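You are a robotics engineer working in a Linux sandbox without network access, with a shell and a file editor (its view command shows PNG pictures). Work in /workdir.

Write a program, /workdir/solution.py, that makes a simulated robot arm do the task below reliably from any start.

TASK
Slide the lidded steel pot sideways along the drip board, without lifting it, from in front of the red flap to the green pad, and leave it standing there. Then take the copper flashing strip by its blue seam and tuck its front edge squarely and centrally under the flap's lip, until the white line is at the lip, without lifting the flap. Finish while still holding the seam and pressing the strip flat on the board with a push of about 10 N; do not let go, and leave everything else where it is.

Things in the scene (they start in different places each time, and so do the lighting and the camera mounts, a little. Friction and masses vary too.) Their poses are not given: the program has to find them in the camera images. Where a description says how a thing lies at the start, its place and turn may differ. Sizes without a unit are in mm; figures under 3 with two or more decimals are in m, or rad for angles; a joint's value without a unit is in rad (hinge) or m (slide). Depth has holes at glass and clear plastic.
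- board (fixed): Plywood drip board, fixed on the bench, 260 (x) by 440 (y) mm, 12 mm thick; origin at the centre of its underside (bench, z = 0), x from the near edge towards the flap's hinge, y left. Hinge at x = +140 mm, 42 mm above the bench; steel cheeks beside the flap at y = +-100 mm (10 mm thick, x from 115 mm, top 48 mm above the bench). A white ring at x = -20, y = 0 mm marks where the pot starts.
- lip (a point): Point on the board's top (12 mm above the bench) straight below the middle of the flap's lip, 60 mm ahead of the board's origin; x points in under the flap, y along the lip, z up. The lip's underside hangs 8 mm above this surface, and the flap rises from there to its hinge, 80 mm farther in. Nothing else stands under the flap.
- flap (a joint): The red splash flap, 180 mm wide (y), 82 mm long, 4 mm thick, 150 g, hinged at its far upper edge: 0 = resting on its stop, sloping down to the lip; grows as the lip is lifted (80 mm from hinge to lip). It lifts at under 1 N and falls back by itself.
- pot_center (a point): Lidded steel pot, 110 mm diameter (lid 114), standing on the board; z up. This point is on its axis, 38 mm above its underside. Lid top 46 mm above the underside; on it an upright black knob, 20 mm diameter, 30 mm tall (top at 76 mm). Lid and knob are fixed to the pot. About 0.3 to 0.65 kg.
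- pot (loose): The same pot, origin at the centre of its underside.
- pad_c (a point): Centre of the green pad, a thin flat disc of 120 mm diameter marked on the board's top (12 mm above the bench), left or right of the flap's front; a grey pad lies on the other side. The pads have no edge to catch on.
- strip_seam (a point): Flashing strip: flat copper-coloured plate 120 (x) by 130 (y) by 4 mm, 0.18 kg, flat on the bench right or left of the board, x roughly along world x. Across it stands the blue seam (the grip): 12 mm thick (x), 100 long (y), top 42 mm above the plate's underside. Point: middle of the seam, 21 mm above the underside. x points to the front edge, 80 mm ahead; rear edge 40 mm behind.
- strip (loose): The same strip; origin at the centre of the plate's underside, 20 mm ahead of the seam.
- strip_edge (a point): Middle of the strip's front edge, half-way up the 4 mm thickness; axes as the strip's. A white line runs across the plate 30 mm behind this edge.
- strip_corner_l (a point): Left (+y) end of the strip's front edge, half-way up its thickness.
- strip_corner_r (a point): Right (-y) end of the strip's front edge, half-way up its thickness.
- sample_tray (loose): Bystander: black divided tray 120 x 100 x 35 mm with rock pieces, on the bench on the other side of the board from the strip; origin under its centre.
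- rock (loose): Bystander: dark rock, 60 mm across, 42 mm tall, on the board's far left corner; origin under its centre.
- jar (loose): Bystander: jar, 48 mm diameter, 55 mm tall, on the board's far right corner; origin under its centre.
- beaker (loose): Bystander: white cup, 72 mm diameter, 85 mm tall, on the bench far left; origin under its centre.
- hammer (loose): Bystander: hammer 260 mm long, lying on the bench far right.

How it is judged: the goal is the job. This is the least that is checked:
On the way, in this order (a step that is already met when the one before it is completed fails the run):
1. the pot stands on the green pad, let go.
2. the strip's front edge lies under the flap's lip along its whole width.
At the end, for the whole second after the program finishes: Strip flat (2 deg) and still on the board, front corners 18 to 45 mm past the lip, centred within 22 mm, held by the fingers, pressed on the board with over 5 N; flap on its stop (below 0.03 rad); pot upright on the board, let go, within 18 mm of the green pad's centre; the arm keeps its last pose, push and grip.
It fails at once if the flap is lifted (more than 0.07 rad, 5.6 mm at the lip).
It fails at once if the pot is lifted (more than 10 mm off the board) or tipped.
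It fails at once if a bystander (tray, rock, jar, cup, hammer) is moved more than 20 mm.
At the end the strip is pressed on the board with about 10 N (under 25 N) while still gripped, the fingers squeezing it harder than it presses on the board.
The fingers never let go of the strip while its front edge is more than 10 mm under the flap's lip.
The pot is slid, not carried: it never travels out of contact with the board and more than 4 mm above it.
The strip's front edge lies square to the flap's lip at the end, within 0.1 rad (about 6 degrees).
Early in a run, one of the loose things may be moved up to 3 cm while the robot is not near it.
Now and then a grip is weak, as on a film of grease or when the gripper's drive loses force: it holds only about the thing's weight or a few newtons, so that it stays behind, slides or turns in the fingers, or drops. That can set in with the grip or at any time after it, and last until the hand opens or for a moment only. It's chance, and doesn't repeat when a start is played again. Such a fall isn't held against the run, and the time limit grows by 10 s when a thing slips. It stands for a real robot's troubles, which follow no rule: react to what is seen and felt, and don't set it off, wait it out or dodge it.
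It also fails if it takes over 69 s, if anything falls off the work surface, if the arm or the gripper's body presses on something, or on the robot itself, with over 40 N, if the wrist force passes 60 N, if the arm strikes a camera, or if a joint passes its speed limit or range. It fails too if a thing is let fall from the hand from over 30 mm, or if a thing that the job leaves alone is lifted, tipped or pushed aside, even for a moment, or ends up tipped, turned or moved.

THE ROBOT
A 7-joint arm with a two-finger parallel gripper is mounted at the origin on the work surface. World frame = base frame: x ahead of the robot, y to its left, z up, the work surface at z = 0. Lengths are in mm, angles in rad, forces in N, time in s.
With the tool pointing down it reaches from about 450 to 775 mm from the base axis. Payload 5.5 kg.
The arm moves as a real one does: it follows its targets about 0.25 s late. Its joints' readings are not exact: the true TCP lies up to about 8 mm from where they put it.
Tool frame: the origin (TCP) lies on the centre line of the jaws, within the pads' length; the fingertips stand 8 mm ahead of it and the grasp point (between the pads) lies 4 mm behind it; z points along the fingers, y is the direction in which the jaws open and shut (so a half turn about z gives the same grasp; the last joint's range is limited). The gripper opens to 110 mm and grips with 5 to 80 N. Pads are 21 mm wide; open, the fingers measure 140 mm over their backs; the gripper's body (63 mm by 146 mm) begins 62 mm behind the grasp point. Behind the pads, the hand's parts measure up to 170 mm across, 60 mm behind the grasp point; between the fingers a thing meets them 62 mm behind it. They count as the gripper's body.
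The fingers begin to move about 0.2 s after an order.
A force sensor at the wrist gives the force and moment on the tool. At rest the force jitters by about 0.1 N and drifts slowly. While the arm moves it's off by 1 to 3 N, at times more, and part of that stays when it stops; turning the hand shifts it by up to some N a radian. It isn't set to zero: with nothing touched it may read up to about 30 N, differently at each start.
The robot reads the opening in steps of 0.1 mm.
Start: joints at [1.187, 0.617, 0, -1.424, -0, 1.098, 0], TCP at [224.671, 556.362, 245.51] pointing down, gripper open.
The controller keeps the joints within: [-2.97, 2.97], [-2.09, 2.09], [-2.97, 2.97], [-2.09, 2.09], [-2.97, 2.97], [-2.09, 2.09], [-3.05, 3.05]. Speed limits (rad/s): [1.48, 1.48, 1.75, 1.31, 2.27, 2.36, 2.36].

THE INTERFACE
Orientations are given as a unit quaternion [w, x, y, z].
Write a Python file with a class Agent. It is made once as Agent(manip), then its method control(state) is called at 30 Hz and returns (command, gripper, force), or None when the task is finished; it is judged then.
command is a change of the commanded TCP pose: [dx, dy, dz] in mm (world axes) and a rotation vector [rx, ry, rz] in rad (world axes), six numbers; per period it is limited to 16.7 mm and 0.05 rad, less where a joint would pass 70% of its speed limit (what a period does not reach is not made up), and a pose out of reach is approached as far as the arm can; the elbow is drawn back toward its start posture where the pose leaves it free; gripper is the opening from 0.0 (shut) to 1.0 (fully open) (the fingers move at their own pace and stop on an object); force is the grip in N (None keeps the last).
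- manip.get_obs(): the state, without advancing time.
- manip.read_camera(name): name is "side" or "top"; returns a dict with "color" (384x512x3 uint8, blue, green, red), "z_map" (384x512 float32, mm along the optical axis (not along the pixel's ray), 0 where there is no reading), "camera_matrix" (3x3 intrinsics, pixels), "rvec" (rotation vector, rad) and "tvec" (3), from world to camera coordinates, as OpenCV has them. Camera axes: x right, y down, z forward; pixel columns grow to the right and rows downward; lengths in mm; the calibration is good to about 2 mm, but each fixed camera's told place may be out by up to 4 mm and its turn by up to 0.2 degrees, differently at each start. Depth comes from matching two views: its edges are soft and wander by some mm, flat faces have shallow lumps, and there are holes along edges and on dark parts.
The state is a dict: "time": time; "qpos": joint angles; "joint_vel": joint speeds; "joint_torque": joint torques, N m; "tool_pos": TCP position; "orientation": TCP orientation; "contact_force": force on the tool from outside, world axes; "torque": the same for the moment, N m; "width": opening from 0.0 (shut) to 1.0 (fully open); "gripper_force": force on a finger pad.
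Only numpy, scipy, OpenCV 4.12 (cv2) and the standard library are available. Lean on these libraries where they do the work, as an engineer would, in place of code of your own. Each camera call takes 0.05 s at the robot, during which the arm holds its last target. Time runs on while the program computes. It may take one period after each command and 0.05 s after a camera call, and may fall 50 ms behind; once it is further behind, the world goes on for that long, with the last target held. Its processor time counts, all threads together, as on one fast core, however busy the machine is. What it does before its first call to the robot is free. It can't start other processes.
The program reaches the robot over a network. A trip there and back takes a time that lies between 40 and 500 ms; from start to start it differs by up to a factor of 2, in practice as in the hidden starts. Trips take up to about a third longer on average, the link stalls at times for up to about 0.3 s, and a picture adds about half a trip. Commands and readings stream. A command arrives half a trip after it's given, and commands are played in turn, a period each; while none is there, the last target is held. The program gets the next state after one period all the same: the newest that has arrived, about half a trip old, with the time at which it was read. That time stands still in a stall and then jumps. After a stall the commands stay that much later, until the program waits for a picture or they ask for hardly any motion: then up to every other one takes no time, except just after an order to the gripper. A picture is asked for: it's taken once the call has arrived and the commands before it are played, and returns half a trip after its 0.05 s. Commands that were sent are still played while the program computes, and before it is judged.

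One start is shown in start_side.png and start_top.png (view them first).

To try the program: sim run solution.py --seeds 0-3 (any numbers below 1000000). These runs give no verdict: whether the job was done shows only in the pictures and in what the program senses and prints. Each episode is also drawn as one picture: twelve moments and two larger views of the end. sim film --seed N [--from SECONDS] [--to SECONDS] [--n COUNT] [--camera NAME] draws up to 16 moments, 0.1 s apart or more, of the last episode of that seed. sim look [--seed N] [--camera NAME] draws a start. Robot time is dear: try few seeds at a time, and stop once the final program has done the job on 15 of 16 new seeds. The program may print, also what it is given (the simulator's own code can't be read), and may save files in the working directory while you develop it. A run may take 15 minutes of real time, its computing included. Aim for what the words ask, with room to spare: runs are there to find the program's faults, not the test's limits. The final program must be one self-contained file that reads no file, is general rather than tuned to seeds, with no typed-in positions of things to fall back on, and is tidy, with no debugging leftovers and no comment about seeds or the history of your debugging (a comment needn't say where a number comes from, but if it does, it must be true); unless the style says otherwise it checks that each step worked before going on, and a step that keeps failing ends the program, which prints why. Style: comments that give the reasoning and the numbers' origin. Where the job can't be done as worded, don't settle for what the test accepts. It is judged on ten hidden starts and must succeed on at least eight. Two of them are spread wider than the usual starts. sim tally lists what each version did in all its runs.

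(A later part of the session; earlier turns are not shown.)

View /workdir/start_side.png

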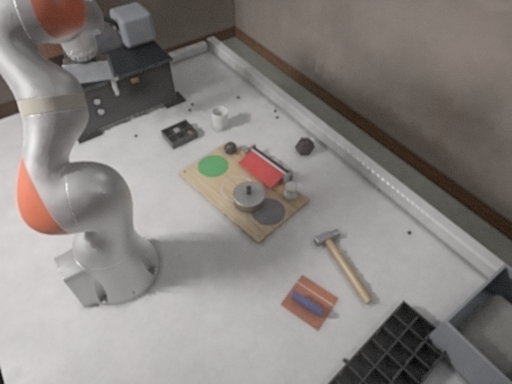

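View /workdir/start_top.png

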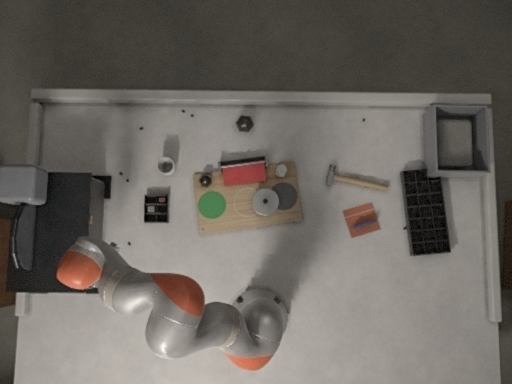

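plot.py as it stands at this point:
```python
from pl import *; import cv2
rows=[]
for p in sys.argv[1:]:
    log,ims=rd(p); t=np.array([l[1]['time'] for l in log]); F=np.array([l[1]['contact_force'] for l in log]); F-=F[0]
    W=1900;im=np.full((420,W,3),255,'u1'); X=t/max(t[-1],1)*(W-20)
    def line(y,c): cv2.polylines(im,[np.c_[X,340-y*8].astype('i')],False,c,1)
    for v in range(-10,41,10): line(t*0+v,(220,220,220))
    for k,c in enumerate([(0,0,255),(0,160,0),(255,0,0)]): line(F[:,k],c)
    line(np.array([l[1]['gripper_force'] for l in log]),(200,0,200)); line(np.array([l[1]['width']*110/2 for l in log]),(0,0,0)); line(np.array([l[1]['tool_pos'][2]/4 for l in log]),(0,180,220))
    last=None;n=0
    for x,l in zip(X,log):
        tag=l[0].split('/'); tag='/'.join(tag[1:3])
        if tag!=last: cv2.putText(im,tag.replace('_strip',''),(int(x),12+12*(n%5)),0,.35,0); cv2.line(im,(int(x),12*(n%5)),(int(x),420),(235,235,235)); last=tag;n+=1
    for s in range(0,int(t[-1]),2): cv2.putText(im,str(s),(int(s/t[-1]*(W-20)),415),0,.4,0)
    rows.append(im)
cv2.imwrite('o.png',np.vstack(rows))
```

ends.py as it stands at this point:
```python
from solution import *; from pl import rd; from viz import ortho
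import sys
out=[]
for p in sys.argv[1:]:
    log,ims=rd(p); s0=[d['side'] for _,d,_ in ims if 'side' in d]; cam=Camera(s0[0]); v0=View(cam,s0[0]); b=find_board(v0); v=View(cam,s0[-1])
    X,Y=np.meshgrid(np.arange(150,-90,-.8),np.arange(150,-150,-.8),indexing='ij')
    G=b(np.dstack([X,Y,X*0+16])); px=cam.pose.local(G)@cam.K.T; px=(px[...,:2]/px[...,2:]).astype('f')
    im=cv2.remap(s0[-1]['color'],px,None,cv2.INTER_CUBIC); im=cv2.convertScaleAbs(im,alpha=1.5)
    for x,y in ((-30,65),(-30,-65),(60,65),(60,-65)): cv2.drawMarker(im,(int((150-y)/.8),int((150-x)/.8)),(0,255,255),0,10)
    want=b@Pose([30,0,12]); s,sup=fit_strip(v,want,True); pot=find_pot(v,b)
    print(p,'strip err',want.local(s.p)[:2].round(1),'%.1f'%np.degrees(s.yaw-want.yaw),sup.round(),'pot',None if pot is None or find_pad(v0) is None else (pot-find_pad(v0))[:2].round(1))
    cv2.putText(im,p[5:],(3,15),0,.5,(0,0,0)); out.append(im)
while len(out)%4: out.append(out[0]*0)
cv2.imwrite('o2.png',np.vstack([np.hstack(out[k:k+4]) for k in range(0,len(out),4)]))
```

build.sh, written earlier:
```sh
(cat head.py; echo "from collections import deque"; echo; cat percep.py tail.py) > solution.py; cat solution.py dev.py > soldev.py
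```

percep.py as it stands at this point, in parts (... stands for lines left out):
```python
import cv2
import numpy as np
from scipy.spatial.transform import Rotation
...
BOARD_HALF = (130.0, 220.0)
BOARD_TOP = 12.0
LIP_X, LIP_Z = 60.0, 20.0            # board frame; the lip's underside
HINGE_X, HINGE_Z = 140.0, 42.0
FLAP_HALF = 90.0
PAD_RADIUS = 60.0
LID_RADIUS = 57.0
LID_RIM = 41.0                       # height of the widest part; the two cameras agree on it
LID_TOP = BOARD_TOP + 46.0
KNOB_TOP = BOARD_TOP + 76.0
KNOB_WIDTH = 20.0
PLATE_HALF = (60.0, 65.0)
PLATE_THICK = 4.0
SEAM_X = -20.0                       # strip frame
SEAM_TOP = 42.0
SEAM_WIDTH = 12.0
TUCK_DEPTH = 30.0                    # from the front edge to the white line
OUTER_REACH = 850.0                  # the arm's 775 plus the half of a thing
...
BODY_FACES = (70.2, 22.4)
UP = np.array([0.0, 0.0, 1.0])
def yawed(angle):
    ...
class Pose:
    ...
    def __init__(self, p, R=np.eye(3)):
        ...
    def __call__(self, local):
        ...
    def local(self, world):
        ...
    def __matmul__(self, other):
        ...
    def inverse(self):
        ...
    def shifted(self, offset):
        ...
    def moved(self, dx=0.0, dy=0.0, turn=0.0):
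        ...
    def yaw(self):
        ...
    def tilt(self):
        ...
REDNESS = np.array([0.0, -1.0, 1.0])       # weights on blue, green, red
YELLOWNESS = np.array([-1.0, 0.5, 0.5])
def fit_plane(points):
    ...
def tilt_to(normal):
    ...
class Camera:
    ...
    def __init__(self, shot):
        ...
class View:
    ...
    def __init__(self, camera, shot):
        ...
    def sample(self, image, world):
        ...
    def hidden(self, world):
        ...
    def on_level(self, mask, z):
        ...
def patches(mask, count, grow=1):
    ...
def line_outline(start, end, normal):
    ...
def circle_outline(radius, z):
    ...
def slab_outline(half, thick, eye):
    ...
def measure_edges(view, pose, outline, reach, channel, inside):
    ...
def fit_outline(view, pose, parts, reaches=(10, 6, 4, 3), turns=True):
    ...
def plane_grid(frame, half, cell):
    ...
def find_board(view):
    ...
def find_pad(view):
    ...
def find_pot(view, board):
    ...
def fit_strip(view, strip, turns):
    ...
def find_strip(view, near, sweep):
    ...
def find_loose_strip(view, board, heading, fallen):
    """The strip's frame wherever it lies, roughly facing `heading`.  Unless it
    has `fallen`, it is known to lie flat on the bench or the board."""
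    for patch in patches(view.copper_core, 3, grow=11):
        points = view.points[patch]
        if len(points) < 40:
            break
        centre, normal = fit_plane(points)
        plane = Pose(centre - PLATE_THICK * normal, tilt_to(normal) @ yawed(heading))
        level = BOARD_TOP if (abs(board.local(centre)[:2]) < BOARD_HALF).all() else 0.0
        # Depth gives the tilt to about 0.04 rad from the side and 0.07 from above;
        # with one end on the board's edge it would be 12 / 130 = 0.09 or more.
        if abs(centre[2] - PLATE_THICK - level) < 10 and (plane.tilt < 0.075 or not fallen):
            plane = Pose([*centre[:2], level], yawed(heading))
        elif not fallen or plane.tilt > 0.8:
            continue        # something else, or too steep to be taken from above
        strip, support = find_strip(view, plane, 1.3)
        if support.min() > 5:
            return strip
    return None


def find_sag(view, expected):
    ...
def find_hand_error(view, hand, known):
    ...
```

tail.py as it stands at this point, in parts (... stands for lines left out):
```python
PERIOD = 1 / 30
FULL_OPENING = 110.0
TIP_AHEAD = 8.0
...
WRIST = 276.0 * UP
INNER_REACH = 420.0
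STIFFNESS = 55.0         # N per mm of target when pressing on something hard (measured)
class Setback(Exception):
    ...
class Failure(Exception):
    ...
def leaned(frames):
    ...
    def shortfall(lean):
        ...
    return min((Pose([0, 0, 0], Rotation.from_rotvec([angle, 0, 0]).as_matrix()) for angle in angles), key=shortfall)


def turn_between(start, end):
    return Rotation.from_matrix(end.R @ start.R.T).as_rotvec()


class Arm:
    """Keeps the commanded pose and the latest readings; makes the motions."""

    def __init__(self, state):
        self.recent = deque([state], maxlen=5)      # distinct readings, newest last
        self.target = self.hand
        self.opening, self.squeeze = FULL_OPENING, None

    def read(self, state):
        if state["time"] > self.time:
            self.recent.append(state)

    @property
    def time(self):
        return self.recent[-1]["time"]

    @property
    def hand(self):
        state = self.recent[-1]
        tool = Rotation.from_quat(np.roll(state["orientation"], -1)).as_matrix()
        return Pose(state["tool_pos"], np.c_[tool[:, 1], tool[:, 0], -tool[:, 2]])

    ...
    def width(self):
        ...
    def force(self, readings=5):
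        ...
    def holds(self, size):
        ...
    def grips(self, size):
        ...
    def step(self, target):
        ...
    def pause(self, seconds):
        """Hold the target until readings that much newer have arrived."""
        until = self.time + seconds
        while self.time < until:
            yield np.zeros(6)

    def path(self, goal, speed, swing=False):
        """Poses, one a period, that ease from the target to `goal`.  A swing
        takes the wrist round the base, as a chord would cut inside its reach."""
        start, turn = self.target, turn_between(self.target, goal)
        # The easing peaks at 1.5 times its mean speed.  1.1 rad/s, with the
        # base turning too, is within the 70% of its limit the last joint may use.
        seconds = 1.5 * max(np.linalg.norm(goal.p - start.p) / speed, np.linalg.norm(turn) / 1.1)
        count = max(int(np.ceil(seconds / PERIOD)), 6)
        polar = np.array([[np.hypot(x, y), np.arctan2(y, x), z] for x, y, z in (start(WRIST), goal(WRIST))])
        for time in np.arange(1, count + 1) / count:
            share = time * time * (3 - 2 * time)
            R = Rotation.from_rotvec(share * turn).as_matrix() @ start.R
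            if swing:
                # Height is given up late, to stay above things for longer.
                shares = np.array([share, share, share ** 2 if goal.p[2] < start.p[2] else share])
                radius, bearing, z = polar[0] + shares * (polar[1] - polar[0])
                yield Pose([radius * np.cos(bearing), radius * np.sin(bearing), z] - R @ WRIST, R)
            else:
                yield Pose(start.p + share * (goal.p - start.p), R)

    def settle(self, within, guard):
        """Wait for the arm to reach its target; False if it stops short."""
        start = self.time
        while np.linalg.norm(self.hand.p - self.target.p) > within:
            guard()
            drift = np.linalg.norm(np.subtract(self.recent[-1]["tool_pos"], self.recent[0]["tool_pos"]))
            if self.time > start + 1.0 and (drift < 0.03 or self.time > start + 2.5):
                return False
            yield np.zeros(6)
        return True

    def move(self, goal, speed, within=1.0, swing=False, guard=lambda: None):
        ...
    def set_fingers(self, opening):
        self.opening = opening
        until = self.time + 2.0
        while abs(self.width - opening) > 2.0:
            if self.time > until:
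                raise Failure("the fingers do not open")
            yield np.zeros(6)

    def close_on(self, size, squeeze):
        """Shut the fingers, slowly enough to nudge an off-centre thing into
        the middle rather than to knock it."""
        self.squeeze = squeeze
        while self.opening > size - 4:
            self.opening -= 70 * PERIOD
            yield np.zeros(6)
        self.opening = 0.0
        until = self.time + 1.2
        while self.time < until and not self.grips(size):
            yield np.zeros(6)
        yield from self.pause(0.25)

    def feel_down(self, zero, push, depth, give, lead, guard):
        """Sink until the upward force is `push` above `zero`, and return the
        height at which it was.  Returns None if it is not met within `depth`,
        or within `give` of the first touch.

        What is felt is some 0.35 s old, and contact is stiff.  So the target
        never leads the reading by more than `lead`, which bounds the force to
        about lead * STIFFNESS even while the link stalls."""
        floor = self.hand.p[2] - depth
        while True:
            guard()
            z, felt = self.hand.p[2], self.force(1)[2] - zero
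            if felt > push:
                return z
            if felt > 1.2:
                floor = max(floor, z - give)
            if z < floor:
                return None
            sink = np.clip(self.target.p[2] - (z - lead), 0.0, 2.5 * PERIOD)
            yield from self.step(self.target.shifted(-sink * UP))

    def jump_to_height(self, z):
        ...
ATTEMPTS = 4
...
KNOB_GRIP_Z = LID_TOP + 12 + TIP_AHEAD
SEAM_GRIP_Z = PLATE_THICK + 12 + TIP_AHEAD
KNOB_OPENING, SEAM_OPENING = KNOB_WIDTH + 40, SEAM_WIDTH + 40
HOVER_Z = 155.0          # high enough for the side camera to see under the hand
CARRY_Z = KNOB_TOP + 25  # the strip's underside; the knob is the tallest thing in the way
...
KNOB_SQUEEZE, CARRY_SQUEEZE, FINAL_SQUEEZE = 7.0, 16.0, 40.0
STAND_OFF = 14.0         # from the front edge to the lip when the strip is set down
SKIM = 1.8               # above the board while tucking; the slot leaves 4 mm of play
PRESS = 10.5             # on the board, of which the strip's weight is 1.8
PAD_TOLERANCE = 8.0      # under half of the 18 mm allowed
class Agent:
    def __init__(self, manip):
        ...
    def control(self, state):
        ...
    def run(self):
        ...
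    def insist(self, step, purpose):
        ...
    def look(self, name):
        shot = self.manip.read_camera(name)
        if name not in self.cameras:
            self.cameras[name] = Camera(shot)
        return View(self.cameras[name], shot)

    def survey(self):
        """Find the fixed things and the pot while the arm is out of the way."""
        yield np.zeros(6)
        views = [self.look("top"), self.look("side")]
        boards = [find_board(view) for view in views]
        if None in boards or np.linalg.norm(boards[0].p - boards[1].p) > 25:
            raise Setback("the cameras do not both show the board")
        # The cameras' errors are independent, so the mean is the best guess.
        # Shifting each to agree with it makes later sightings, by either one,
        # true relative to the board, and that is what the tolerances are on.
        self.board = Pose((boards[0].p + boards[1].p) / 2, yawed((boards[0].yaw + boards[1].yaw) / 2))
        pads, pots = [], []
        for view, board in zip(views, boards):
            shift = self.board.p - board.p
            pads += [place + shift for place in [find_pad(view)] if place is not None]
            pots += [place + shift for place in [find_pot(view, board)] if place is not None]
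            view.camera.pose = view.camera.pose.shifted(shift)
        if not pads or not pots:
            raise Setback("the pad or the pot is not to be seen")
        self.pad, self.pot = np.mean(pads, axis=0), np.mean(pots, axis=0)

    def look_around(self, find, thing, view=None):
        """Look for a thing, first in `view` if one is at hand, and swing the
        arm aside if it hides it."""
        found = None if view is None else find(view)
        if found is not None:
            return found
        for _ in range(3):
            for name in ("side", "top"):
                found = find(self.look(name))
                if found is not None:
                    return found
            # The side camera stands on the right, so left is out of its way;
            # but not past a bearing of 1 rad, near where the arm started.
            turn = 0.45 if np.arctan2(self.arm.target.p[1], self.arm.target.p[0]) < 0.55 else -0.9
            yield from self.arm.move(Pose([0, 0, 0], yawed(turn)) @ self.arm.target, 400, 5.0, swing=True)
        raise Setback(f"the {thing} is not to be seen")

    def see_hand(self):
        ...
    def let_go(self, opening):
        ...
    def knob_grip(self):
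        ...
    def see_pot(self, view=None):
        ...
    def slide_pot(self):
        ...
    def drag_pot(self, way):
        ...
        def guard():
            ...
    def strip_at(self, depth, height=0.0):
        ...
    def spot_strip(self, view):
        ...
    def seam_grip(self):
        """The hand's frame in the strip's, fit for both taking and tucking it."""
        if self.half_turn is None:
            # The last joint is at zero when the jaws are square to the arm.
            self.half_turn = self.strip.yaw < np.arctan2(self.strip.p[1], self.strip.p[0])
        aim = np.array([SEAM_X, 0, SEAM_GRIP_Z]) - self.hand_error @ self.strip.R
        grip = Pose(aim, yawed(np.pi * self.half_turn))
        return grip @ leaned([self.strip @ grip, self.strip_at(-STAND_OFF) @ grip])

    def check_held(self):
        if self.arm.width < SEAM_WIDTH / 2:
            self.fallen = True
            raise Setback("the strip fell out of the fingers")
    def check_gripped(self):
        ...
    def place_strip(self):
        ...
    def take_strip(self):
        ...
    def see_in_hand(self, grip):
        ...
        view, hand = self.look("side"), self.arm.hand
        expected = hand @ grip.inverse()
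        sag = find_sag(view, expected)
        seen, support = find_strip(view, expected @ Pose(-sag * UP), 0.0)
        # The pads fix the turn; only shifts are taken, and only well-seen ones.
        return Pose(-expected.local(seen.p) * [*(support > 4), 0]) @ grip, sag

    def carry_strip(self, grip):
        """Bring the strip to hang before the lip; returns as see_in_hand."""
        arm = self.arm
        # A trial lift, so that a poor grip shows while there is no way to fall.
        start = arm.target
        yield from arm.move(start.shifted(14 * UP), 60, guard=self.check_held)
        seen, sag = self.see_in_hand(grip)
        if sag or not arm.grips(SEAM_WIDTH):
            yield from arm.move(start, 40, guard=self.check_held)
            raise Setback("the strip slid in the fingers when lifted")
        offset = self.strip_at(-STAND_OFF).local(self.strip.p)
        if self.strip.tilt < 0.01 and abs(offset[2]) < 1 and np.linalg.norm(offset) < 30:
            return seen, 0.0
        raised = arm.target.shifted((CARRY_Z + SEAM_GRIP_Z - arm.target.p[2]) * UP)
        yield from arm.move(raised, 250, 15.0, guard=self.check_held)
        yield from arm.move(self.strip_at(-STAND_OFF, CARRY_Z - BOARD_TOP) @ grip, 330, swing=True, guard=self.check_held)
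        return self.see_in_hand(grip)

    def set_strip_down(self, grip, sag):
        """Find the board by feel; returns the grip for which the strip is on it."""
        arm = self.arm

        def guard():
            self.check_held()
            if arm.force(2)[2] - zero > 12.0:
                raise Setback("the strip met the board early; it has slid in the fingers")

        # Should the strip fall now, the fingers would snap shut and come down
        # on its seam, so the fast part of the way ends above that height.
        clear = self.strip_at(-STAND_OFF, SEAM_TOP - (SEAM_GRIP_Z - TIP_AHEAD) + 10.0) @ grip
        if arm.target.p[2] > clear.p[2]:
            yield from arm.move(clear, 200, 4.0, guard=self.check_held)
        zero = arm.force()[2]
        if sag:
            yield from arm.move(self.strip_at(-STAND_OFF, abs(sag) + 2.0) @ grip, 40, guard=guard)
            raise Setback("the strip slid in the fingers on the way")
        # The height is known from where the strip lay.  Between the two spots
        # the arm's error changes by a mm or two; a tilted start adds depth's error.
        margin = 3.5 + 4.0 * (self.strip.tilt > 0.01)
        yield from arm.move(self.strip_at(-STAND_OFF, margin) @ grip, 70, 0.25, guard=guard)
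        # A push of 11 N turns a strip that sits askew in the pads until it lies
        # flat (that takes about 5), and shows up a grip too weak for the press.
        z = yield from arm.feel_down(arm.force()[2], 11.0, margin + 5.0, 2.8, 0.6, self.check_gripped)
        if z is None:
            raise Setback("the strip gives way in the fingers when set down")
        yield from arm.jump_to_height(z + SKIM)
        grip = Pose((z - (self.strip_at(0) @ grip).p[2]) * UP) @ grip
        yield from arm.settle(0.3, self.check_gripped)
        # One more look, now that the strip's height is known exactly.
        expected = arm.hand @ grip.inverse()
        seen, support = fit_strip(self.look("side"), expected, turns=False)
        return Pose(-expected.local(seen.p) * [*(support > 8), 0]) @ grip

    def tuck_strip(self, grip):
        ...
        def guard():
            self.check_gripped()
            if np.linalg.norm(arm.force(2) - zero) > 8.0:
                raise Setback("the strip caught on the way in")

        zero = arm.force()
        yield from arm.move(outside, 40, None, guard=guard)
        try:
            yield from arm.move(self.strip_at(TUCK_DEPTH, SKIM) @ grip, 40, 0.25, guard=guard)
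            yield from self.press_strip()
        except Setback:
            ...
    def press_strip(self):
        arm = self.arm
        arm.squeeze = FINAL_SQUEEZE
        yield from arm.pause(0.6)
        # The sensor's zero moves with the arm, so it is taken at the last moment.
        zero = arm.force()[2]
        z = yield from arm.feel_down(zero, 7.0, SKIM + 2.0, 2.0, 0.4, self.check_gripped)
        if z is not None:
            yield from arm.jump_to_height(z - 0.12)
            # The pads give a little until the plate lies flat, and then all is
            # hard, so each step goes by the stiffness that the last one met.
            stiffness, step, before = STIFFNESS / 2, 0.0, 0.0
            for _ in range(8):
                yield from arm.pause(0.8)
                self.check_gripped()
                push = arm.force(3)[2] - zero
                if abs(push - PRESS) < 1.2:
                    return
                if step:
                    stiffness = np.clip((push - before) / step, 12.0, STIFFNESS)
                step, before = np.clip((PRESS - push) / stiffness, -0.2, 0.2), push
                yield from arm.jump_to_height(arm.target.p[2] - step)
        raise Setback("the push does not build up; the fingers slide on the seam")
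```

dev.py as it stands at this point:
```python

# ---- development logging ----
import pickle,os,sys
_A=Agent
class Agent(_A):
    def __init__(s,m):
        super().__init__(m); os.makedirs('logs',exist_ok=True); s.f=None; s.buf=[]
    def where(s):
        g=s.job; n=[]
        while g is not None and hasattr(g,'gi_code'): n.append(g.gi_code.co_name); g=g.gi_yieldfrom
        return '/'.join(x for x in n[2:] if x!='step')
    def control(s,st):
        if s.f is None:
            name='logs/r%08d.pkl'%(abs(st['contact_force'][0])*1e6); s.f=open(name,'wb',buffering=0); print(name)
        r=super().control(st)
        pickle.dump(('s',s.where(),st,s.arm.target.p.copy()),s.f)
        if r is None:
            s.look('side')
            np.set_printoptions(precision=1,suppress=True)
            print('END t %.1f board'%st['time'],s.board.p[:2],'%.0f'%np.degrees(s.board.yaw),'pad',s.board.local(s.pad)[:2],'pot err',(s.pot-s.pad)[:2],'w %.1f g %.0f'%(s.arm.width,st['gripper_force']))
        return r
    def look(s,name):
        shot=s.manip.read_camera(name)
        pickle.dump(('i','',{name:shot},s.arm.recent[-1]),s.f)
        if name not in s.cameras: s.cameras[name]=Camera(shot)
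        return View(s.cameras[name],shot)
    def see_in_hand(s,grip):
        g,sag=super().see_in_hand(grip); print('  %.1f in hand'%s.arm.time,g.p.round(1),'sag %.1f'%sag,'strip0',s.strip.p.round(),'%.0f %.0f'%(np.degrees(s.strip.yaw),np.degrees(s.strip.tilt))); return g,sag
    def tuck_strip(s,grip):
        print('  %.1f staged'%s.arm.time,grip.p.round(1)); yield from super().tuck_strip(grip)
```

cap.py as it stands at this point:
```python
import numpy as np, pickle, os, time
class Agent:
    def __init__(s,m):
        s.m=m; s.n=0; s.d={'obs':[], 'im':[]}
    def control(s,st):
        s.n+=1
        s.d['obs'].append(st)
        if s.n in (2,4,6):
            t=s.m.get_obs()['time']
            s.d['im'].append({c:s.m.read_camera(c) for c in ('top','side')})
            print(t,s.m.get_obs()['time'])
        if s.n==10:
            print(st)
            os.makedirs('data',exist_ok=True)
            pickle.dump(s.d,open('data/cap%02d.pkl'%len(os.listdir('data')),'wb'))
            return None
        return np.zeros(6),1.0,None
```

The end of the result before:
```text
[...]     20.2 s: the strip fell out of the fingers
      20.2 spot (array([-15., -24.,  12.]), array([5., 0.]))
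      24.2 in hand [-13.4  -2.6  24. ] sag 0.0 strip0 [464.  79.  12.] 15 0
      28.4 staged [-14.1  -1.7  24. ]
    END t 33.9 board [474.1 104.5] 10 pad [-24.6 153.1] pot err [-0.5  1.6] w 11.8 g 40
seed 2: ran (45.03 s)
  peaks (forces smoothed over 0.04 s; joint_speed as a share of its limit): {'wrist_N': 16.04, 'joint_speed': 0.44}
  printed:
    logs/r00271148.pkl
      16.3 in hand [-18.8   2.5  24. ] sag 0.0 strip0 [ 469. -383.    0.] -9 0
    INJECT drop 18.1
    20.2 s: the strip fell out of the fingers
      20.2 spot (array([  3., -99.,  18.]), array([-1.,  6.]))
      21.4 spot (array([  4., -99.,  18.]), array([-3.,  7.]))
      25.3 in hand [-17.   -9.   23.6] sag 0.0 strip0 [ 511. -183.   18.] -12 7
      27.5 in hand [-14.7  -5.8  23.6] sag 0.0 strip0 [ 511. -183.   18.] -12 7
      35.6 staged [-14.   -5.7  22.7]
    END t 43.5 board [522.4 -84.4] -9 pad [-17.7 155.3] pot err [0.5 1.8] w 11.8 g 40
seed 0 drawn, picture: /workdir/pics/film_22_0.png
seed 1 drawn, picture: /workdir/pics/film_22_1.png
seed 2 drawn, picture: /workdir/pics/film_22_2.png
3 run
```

```bash
cd /workdir; (cat soldev.py inj.py; echo "DROP_Y=345") > solinj.py; sim run solinj.py --seeds 0-1;  sim run solinj.py --seeds 8
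```

```text
seed 0: ran (43.8 s)
  peaks (forces smoothed over 0.04 s; joint_speed as a share of its limit): {'wrist_N': 19.1, 'joint_speed': 0.56}
  printed:
    logs/r03622294.pkl
      17.1 in hand [-20.5  -3.7  24. ] sag 0.0 strip0 [ 377. -295.    0.] -27 0
    INJECT drop 18.6
    20.4 s: the strip fell out of the fingers
      20.4 spot (array([  16., -301.,    0.]), array([14.,  0.]))
      22.4 spot (array([  16., -301.,    0.]), array([14.,  0.]))
      26.6 in hand [-20.7   5.6  24. ] sag 0.0 strip0 [ 423. -234.    0.] 2 0
      30.1 in hand [-17.2  -2.   24. ] sag 0.0 strip0 [ 423. -234.    0.] 2 0
      35.8 staged [-16.3  -2.   23.8]
    END t 42.3 board [465.7  63.8] -11 pad [ -14.4 -153.7] pot err [1.5 0.4] w 11.8 g 40
seed 1: ran (49.28 s)
  peaks (forces smoothed over 0.04 s; joint_speed as a share of its limit): {'wrist_N': 17.58, 'joint_speed': 0.38}
  printed:
    logs/r01021587.pkl
      16.9 in hand [-13.    1.6  24. ] sag 0.0 strip0 [398. 412.   0.] 6 0
    INJECT drop 17.9
    19.6 s: the strip fell out of the fingers
      19.6 spot (array([ -5., 311.,   0.]), array([-4.,  0.]))
      21.0 spot (array([ -5., 311.,   0.]), array([-4.,  0.]))
      24.9 in hand [-12.5  -0.9  24. ] sag 12.5 strip0 [414. 409.   0.] 7 0
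    27.6 s: the strip slid in the fingers when lifted
      27.6 spot (array([ -5., 310.,   0.]), array([-4.,  0.]))
      31.6 in hand [-12.7  -6.5  24. ] sag 0.0 strip0 [414. 409.   0.] 6 0
      34.6 in hand [-16.5  -0.8  24. ] sag 0.0 strip0 [414. 409.   0.] 6 0
      40.5 staged [-14.3  -3.5  23.1]
    END t 47.8 board [474.1 104.5] 10 pad [-24.6 153.1] pot err [-0.5  1.6] w 11.8 g 40
seed 0 drawn, picture: /workdir/pics/film_24_0.png
seed 1 drawn, picture: /workdir/pics/film_24_1.png
2 run
seed 8: ran (49.68 s)
  peaks (forces smoothed over 0.04 s; joint_speed as a share of its limit): {'wrist_N': 17.95, 'joint_speed': 0.43}
  printed:
    logs/r00151118.pkl
      17.1 in hand [-19.1   1.   24. ] sag 12.7 strip0 [ 478. -375.    0.] 15 0
    20.1 s: the strip slid in the fingers when lifted
      24.3 in hand [-20.5   1.8  24. ] sag 0.0 strip0 [ 480. -375.    0.] 15 0
    INJECT drop 25.3
    27.2 s: the strip fell out of the fingers
      27.2 spot (array([ -94., -337.,    0.]), array([10.,  0.]))
      28.7 spot (array([ -93., -338.,    0.]), array([8., 0.]))
      32.6 in hand [-20.    1.9  24. ] sag 0.0 strip0 [ 484. -374.    0.] 15 0
      35.8 in hand [-15.6   0.7  24. ] sag 0.0 strip0 [ 484. -374.    0.] 15 0
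      41.5 staged [-15.6   1.7  23.3]
    END t 48.2 board [537.4 -27.6] 7 pad [ -21.7 -157.3] pot err [-0.   0.9] w 11.8 g 40
seed 8 drawn, picture: /workdir/pics/film_25_8.png
1 run
```

```bash
cd /workdir; (cat soldev.py inj.py; echo "DROP_Y=308") > solinj.py; sim run solinj.py --seeds 0-1;  (cat soldev.py inj.py; echo "DROP_Y=322") > solinj.py; sim run solinj.py --seeds 8
```

```text
seed 0: ran (45.53 s)
  peaks (forces smoothed over 0.04 s; joint_speed as a share of its limit): {'wrist_N': 19.86, 'joint_speed': 0.44}
  printed:
    logs/r03622294.pkl
      17.1 in hand [-20.5  -3.7  24. ] sag 0.0 strip0 [ 377. -295.    0.] -27 0
    INJECT drop 18.9
    20.7 s: the strip fell out of the fingers
      20.7 spot (array([-26.,  53.,  12.]), array([-75.,   0.]))
      23.2 spot (array([-25.,  54.,  12.]), array([-75.,   0.]))
      27.6 in hand [-23.7   2.8  24. ] sag 0.0 strip0 [451. 121.  12.] -86 0
      30.9 in hand [-17.6   2.3  24. ] sag 0.0 strip0 [451. 121.  12.] -86 0
      36.7 staged [-15.7   2.3  23.6]
    END t 44.0 board [465.7  63.8] -11 pad [ -14.4 -153.7] pot err [1.5 0.4] w 11.8 g 40
seed 1: ran (48.2 s, 0.06 s of it while the program computed)
  peaks (forces smoothed over 0.04 s; joint_speed as a share of its limit): {'wrist_N': 28.68, 'joint_speed': 0.45}
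  printed:
    logs/r01021587.pkl
      16.8 in hand [-13.3  -7.1  24. ] sag 0.0 strip0 [398. 412.   0.] 6 0
    INJECT drop 18.3
    19.9 s: the strip fell out of the fingers
      19.9 spot (array([  5., 294.,   0.]), array([-7.,  0.]))
      21.7 spot (array([  3., 294.,   0.]), array([-8.,  0.]))
      25.6 in hand [-11.2   4.7  24. ] sag 0.0 strip0 [425. 395.   0.] 2 0
      28.6 in hand [-12.9  -2.2  24. ] sag 0.0 strip0 [425. 395.   0.] 2 0
    32.4 s: the strip met the board early; it has slid in the fingers
      32.4 spot (array([-12.,   2.,  12.]), array([-0.,  0.]))
      36.3 in hand [-12.3  -0.2  24. ] sag 0.0 strip0 [462. 104.  12.] 10 0
      40.3 staged [-14.1  -2.4  23.9]
    END t 46.7 board [474.1 104.5] 10 pad [-24.6 153.1] pot err [-0.   1.6] w 11.8 g 40
seed 0 drawn, picture: /workdir/pics/film_27_0.png
seed 1 drawn, picture: /workdir/pics/film_27_1.png
2 run
seed 8: ran (51.59 s)
  peaks (forces smoothed over 0.04 s; joint_speed as a share of its limit): {'wrist_N': 18.35, 'joint_speed': 0.43}
  printed:
    logs/r00151118.pkl
      17.1 in hand [-20.    1.8  24. ] sag 0.0 strip0 [ 478. -375.    0.] 16 0
    INJECT drop 19.0
    20.9 s: the strip fell out of the fingers
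      20.9 spot (array([ -98., -338.,    0.]), array([-32.,   0.]))
      23.1 spot (array([ -98., -338.,    0.]), array([-32.,   0.]))
      27.2 in hand [-18.2  -1.3  24. ] sag 13.7 strip0 [ 478. -375.    0.] -26 0
    30.0 s: the strip slid in the fingers when lifted
      30.0 spot (array([ -99., -338.,    0.]), array([-32.,   0.]))
      33.9 in hand [-19.4  -2.2  24. ] sag 0.0 strip0 [ 478. -375.    0.] -26 0
      37.1 in hand [-16.4  -2.1  24. ] sag 0.0 strip0 [ 478. -375.    0.] -26 0
      43.5 staged [-15.4   0.3  23.4]
    END t 50.0 board [537.4 -27.6] 7 pad [ -21.7 -157.3] pot err [-0.6  0.8] w 11.8 g 40
seed 8 drawn, picture: /workdir/pics/film_28_8.png
1 run
```

```bash
cd /workdir; sim film --seed 0 --from 19.0 --to 21 --n 16 --camera side; python3 plot.py logs/r01021587.pkl logs/r00151118.pkl; python3 ends.py logs/r03622294.pkl logs/r01021587.pkl logs/r00151118.pkl logs/r00271148.pkl; sim tally
```

View /workdir/o.png

View /workdir/pics/film_27_0.png

```text
picture: /workdir/pics/part_0_0.png
logs/r03622294.pkl strip err [-0.4  2.8] 0.3 [19.  2.] pot [0.9 2.6]
logs/r01021587.pkl strip err [1.7 1.4] 0.3 [22. 14.] pot [-0.6  1.5]
logs/r00151118.pkl strip err [0.8 1. ] 0.2 [22.  7.] pot [0.4 0.2]
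logs/r00271148.pkl strip err [0.3 0.4] 0.8 [19. 13.] pot [2.3 1.9]
version 1, cap.py: 6 runs, on seeds 0-5; peak wrist force 0 N, highest fall 0 mm, largest shift of a thing to be left alone 0 mm
version 2, exp.py: 1 runs, on seeds 0; peak wrist force 61 N, highest fall 0 mm, largest shift of a thing to be left alone 0 mm
version 3, exp.py: 1 runs, on seeds 0; peak wrist force 42 N, highest fall 0 mm, largest shift of a thing to be left alone 0 mm
version 4, soldev.py: 3 runs, on seeds 0-2; peak wrist force 35 N, highest fall 0 mm, largest shift of a thing to be left alone 0 mm
version 5, soldev.py: 8 runs, on seeds 3-10; peak wrist force 44 N, highest fall 0 mm, largest shift of a thing to be left alone 0 mm
version 6, solinj.py: 3 runs, on seeds 0-2; peak wrist force 23 N, highest fall 36 mm, largest shift of a thing to be left alone 4 mm
version 7, solinj.py: 3 runs, on seeds 0-1,8; peak wrist force 19 N, highest fall 90 mm, largest shift of a thing to be left alone 0 mm
version 8, solinj.py: 2 runs, on seeds 0-1; peak wrist force 29 N, highest fall 37 mm, largest shift of a thing to be left alone 0 mm
version 9, solinj.py: 1 runs, on seeds 8; peak wrist force 18 N, highest fall 17 mm, largest shift of a thing to be left alone 0 mm
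The program as it stands hasn't run.
```

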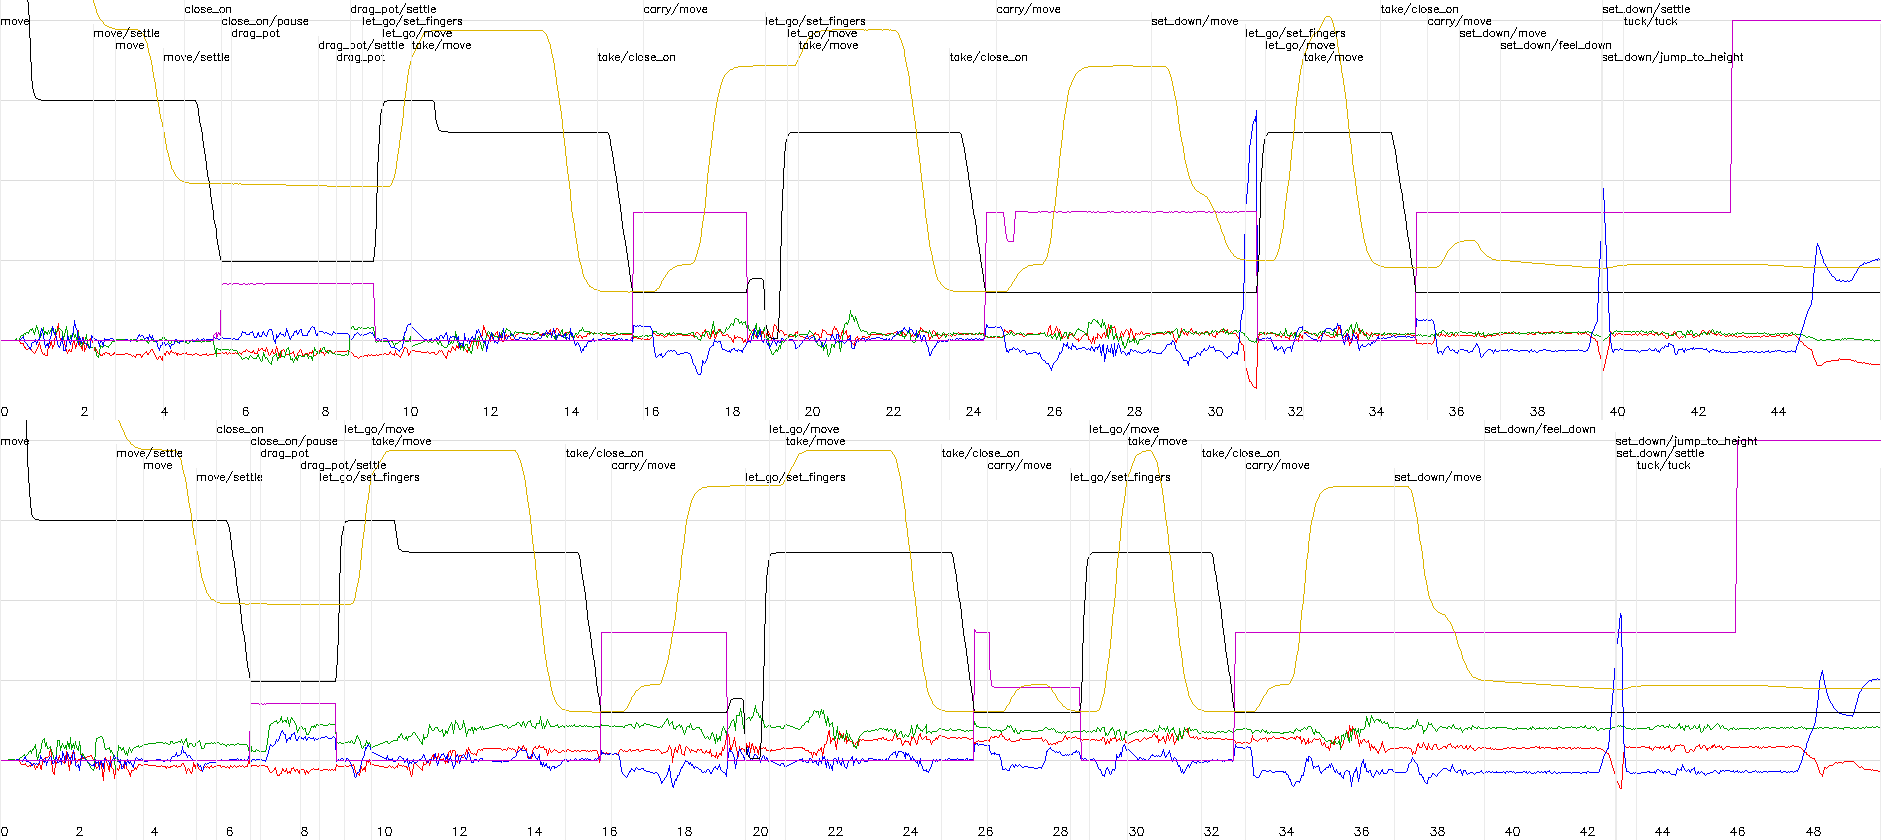

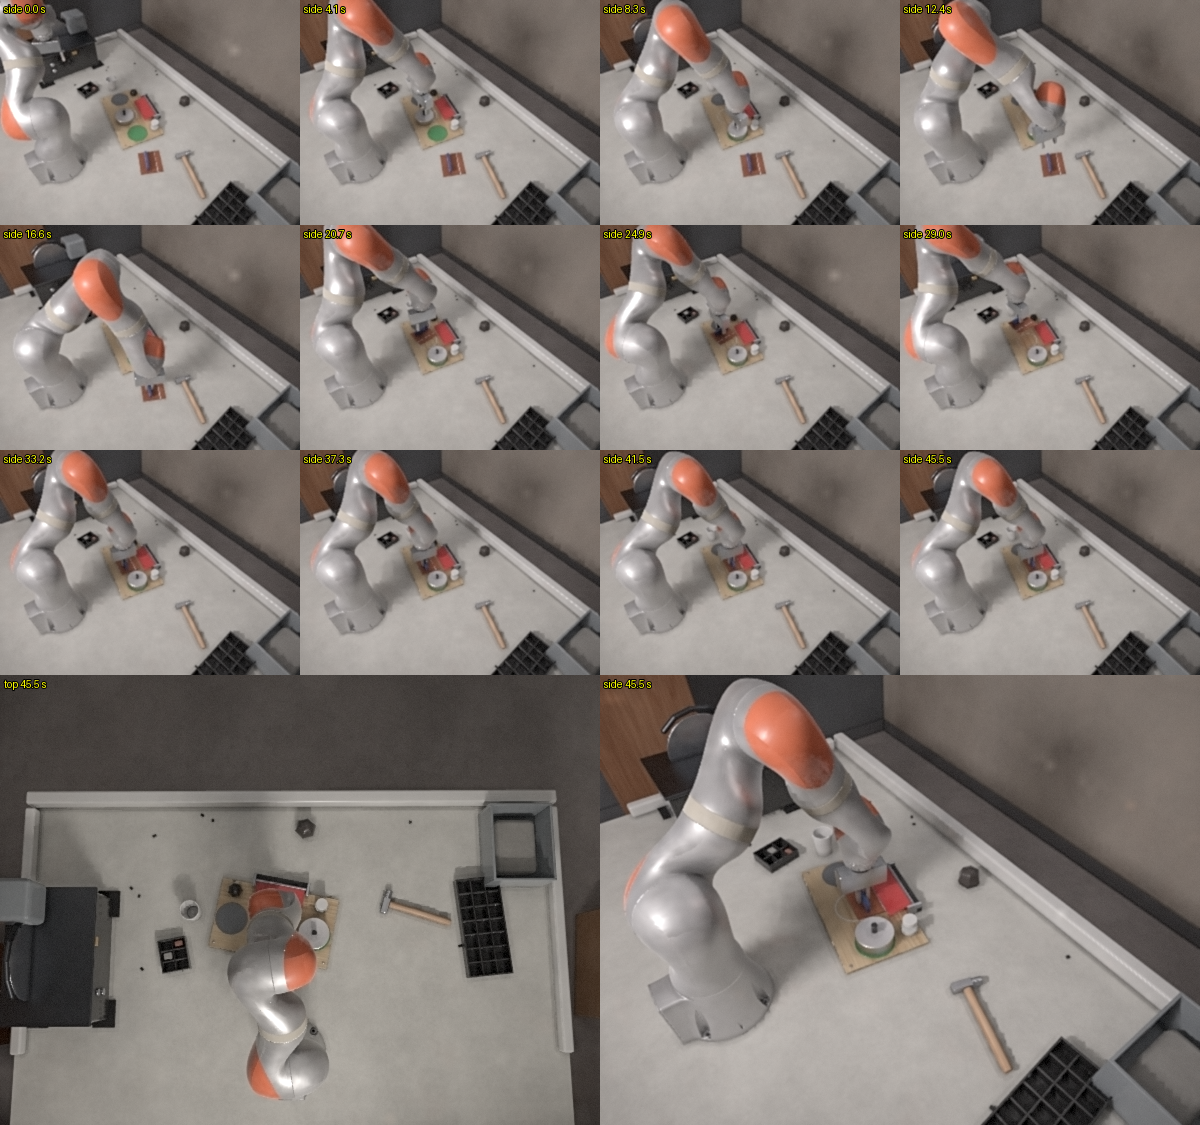

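```bash
cd /workdir; python3 - <<'E'
def rep(a,b):
    global s
    assert a in s,a
    s=s.replace(a,b)
s=open('percep.py').read()
rep('''    @property
    def tilt''','''    @property
    def bearing(self):
        """The direction in which the frame lies from the robot's base."""
        return np.arctan2(self.p[1], self.p[0])

    @property
    def tilt''')
rep("find_strip(view, plane, 1.3)","find_strip(view, plane, np.pi if fallen else 1.3)")
rep('''    """The strip's frame wherever it lies, roughly facing `heading`.  Unless it
    has `fallen`, it is known to lie flat on the bench or the board."""''','''    """The strip's frame wherever it lies.  Unless it has `fallen`, it is known
    to lie flat on the bench or the board, roughly facing `heading`."""''')
open('percep.py','w').write(s)

s=open('tail.py').read()
rep('''class Arm:''','''def last_joint(hand):
    """Roughly the last joint's angle: zero with the jaws square to the arm."""
    return (hand.yaw - hand.bearing + np.pi / 2) % (2 * np.pi) - np.pi


class Arm:''')
rep('''        self.opening, self.squeeze = FULL_OPENING, None
''','''        self.opening, self.squeeze = FULL_OPENING, None
        self.trips = []                             # the network's round trips, as timed
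''')
rep('''    @property
    def hand(self):''','''    def after(self, seconds):
        """The time of a reading that is `seconds` past the arrival of a
        command given now."""
        return self.time + np.median(self.trips) + seconds

    @property
    def hand(self):''')
rep('''        """Hold the target until readings that much newer have arrived."""
        until = self.time + seconds
''','''        """Hold the target until the readings show it that long in force."""
        until = self.after(seconds)
''')
rep('''        # The easing peaks''','''        if abs(last_joint(goal) - last_joint(start) + goal.bearing - start.bearing - turn[2]) > np.pi:
            turn *= 1 - 2 * np.pi / np.linalg.norm(turn)    # the short way passes the joint's stop
        # The easing peaks''')
rep('''        start = self.time
        while np.linalg.norm(self.hand.p''','''        due = self.after(0.9)       # the arm's lag and a stall, with room to spare
        while np.linalg.norm(self.hand.p''')
rep("self.time > start + 1.0 and (drift < 0.03 or self.time > start + 2.5)","self.time > due and (drift < 0.03 or self.time > due + 1.5)")
rep("self.time + 2.0","self.after(2.0)")
rep("self.time + 1.2","self.after(1.0)")
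rep("self.pause(0.25)","self.pause(0.15)")
rep("arm.pause(0.6)","arm.pause(0.55)")
rep("arm.pause(0.8)","arm.pause(0.7)")
rep("What is felt is some 0.35 s old, and contact is stiff.  So the target\n        never leads the reading by more than `lead`, which bounds the force to\n        about lead * STIFFNESS even while the link stalls.","What is felt is late by the arm's lag and a network trip, and contact\n        is stiff.  So the target never leads the reading by more than `lead`,\n        which bounds the force to about lead * STIFFNESS however slow the link.")
rep('''        shot = self.manip.read_camera(name)
''','''        asked = self.arm.time
        shot = self.manip.read_camera(name)
        self.arm.read(self.manip.get_obs())
        # A picture takes its own 0.05 s and about one and a half trips.
        self.arm.trips.append(max(self.arm.time - asked - 0.05, 0.0) / 1.5)
''')
a=s.index("        pads, pots = [], []");b=s.index("    def look_around")
s=s[:a]+'''        # The top camera comes last and so has the say: less is hidden from it.
        for view, board in reversed(list(zip(views, boards))):
            shift = self.board.p - board.p
            pad, pot = find_pad(view), find_pot(view, board)
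            self.pad = self.pad if pad is None else pad + shift
            self.pot = self.pot if pot is None else pot + shift
            view.camera.pose = view.camera.pose.shifted(shift)
        if self.pad is None or self.pot is None:
            raise Setback("the pad or the pot is not to be seen")

'''+s[b:]
rep('views = [self.look("top"), self.look("side")]','views = [self.look("side"), self.look("top")]')
rep("reversed(list(zip(views, boards)))","zip(views, boards)")
rep("np.arctan2(self.arm.target.p[1], self.arm.target.p[0]) < 0.55","self.arm.target.bearing < 0.55")
a=s.index("        if self.half_turn is None:");b=s.index("        return grip @ leaned([self.strip")
s=s[:a]+'''        aim = np.array([SEAM_X, 0, SEAM_GRIP_Z]) - self.hand_error @ self.strip.R
        # Of the two ways round, take the one that keeps the last joint nearer
        # its middle, and stay with it unless it comes near the stop at 3.05.
        grips = {half_turn: Pose(aim, yawed(half_turn)) for half_turn in (0.0, np.pi)}
        if self.half_turn is None or abs(last_joint(self.strip @ grips[self.half_turn])) > 2.4:
            self.half_turn = min(grips, key=lambda half_turn: abs(last_joint(self.strip @ grips[half_turn])))
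        grip = grips[self.half_turn]
'''+s[b:]
rep('''        # A trial lift, so that''','''        yield from self.draw_clear_of_lip()
        # A trial lift, so that''')
rep('''    def carry_strip(self''','''    def draw_clear_of_lip(self):
        """A fallen strip may have a corner under the flap, and would lift it."""
        corners = self.board.local(self.strip([[x * PLATE_HALF[0], y * PLATE_HALF[1], 0] for x in (-1, 1) for y in (-1, 1)]))
        under = corners[(abs(corners[:, 1]) < FLAP_HALF + 10) & (corners[:, 2] < LIP_Z - PLATE_THICK)]
        overlap = under[:, 0].max(initial=0.0) - (LIP_X - 5.0)
        if overlap > 0:
            back = self.arm.target.shifted(self.board.R @ [-overlap, 0, 1.0])
            yield from self.arm.move(back, 50, 3.0, guard=self.check_held)

    def carry_strip(self''')
rep('''        offset = self.strip_at(-STAND_OFF).local(self.strip.p)
        if self.strip.tilt < 0.01 and abs(offset[2]) < 1 and np.linalg.norm(offset) < 30:
            return seen, 0.0
        raised = arm.target.shifted((CARRY_Z + SEAM_GRIP_Z - arm.target.p[2]) * UP)
        yield from arm.move(raised, 250, 15.0, guard=self.check_held)
''','''        offset = self.strip_at(-STAND_OFF).inverse() @ self.strip
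        if offset.tilt < 0.01 and abs(offset.yaw) < 0.15 and np.linalg.norm(offset.p) < 20:
            return seen, 0.0        # taken anew before the lip: no need to go up
        raised = Pose([*(arm.target @ grip.inverse()).p[:2], CARRY_Z], yawed(self.strip.yaw))
        yield from arm.move(raised @ grip, 250, 15.0, guard=self.check_held)
''')
rep('''        expected = arm.hand @ grip.inverse()
        seen, support = fit_strip(self.look("side"), expected, turns=False)
        return Pose(-expected.local(seen.p) * [*(support > 8), 0]) @ grip
''','''        return Pose(-self.see_shift(grip)) @ grip

    def see_shift(self, grip):
        """How far the strip is seen from where `grip` puts it, in its own
        frame; zero along an axis whose edges are hidden."""
        view, expected = self.look("side"), self.arm.hand @ grip.inverse()
        seen, support = fit_strip(view, expected, turns=False)
        return expected.local(seen.p) * [*(support > 8), 0]
''')
rep('''            yield from self.press_strip()
''','''            # About half of what is allowed: 12 mm in depth, 22 mm sideways.
            if (abs(self.see_shift(grip)[:2]) > (7.0, 12.0)).any():
                raise Setback("the strip is not seen where it should be under the lip")
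            yield from self.press_strip()
''')
open('tail.py','w').write(s)

s=open('dev.py').read()
a=s.index("    def look(s,name)");b=s.index("    def see_in_hand")
s=s[:a]+'''    def look(s,name):
        v=super().look(name)
        pickle.dump(('i','',{name:s.manip.last},s.arm.recent[-1]),s.f)
        return v
    def see_shift(s,grip):
        r=super().see_shift(grip); print('  %.1f shift'%s.arm.time,r[:2].round(1)); return r
    def see_hand(s):
        r=super().see_hand(); print('  %.1f hand err'%s.arm.time,s.hand_error[:2].round(1),'tilt %.2f'%s.arm.target.tilt); return r
'''+s[b:]
s=s.replace("super().__init__(m);","super().__init__(M(m));").replace("_A=Agent\n",'''_A=Agent
class M:
    def __init__(s,m): s.m=m
    def get_obs(s): return s.m.get_obs()
    def read_camera(s,n): s.last=s.m.read_camera(n); return s.last
''').replace("'w %.1f g %.0f'%(s.arm.width,st['gripper_force'])","'w %.1f g %.0f trip %.2f tilt %.2f'%(s.arm.width,st['gripper_force'],np.median(s.arm.trips),s.arm.target.tilt)")
open('dev.py','w').write(s)
E
cat > lag.py <<'E'

_C=Agent
class Agent(_C):
    def __init__(s,m):
        super().__init__(m); s.q=deque(maxlen=15); s.manip.get_obs=lambda: s.q[0]
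    def control(s,st):
        s.q.append(st); return super().control(s.q[0])
    def look(s,n):
        v=super().look(n); s.arm.trips[-1]=0.56; return v
E
sh build.sh; cat soldev.py lag.py > sollag.py; sim run sollag.py --seeds 5; sim run soldev.py --seeds 7
```

```text
seed 5: ran (48.88 s)
  peaks (forces smoothed over 0.04 s; joint_speed as a share of its limit): {'wrist_N': 30.71, 'joint_speed': 0.52}
  printed:
    logs/r01570127.pkl
      2.9 hand err [-4.6  1.4] tilt 0.00
      16.4 hand err [-1.4 -0.7] tilt 0.00
      22.2 in hand [-18.3  -0.9  24. ] sag 0.0 strip0 [ 374. -289.    0.] 25 0
      26.8 in hand [-17.6  -1.9  24. ] sag 0.0 strip0 [ 374. -289.    0.] 25 0
      36.6 shift [-2.6 -4. ]
      36.6 staged [-15.    2.1  23.8]
      39.7 shift [1.6 3. ]
    END t 46.9 board [456.8 120.8] -5 pad [-28.9 153.2] pot err [-1.1 -1.5] w 11.8 g 40 trip 0.56 tilt 0.00
seed 5 drawn, picture: /workdir/pics/film_29_5.png
1 run
seed 7: ran (35.56 s, 0.05 s of it while the program computed)
  peaks (forces smoothed over 0.04 s; joint_speed as a share of its limit): {'wrist_N': 16.79, 'joint_speed': 0.33}
  printed:
    logs/r01941753.pkl
      3.2 hand err [-10.4   5.1] tilt 0.00
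      14.9 hand err [-12.4   1.6] tilt 0.00
      19.0 in hand [-7.1 -5.  24. ] sag 0.0 strip0 [385. 450.   0.] 18 0
      22.4 in hand [-8.6 -5.3 24. ] sag 0.0 strip0 [385. 450.   0.] 18 0
      27.7 shift [-1.3 -0. ]
      27.7 staged [-7.4 -5.3 23.8]
      30.3 shift [-0.2 -0. ]
    END t 34.1 board [559.4 113.8] -6 pad [ -13.4 -151.4] pot err [ 1. -1.] w 11.8 g 40 trip 0.07 tilt 0.00
seed 7 drawn, picture: /workdir/pics/film_30_7.png
1 run
```

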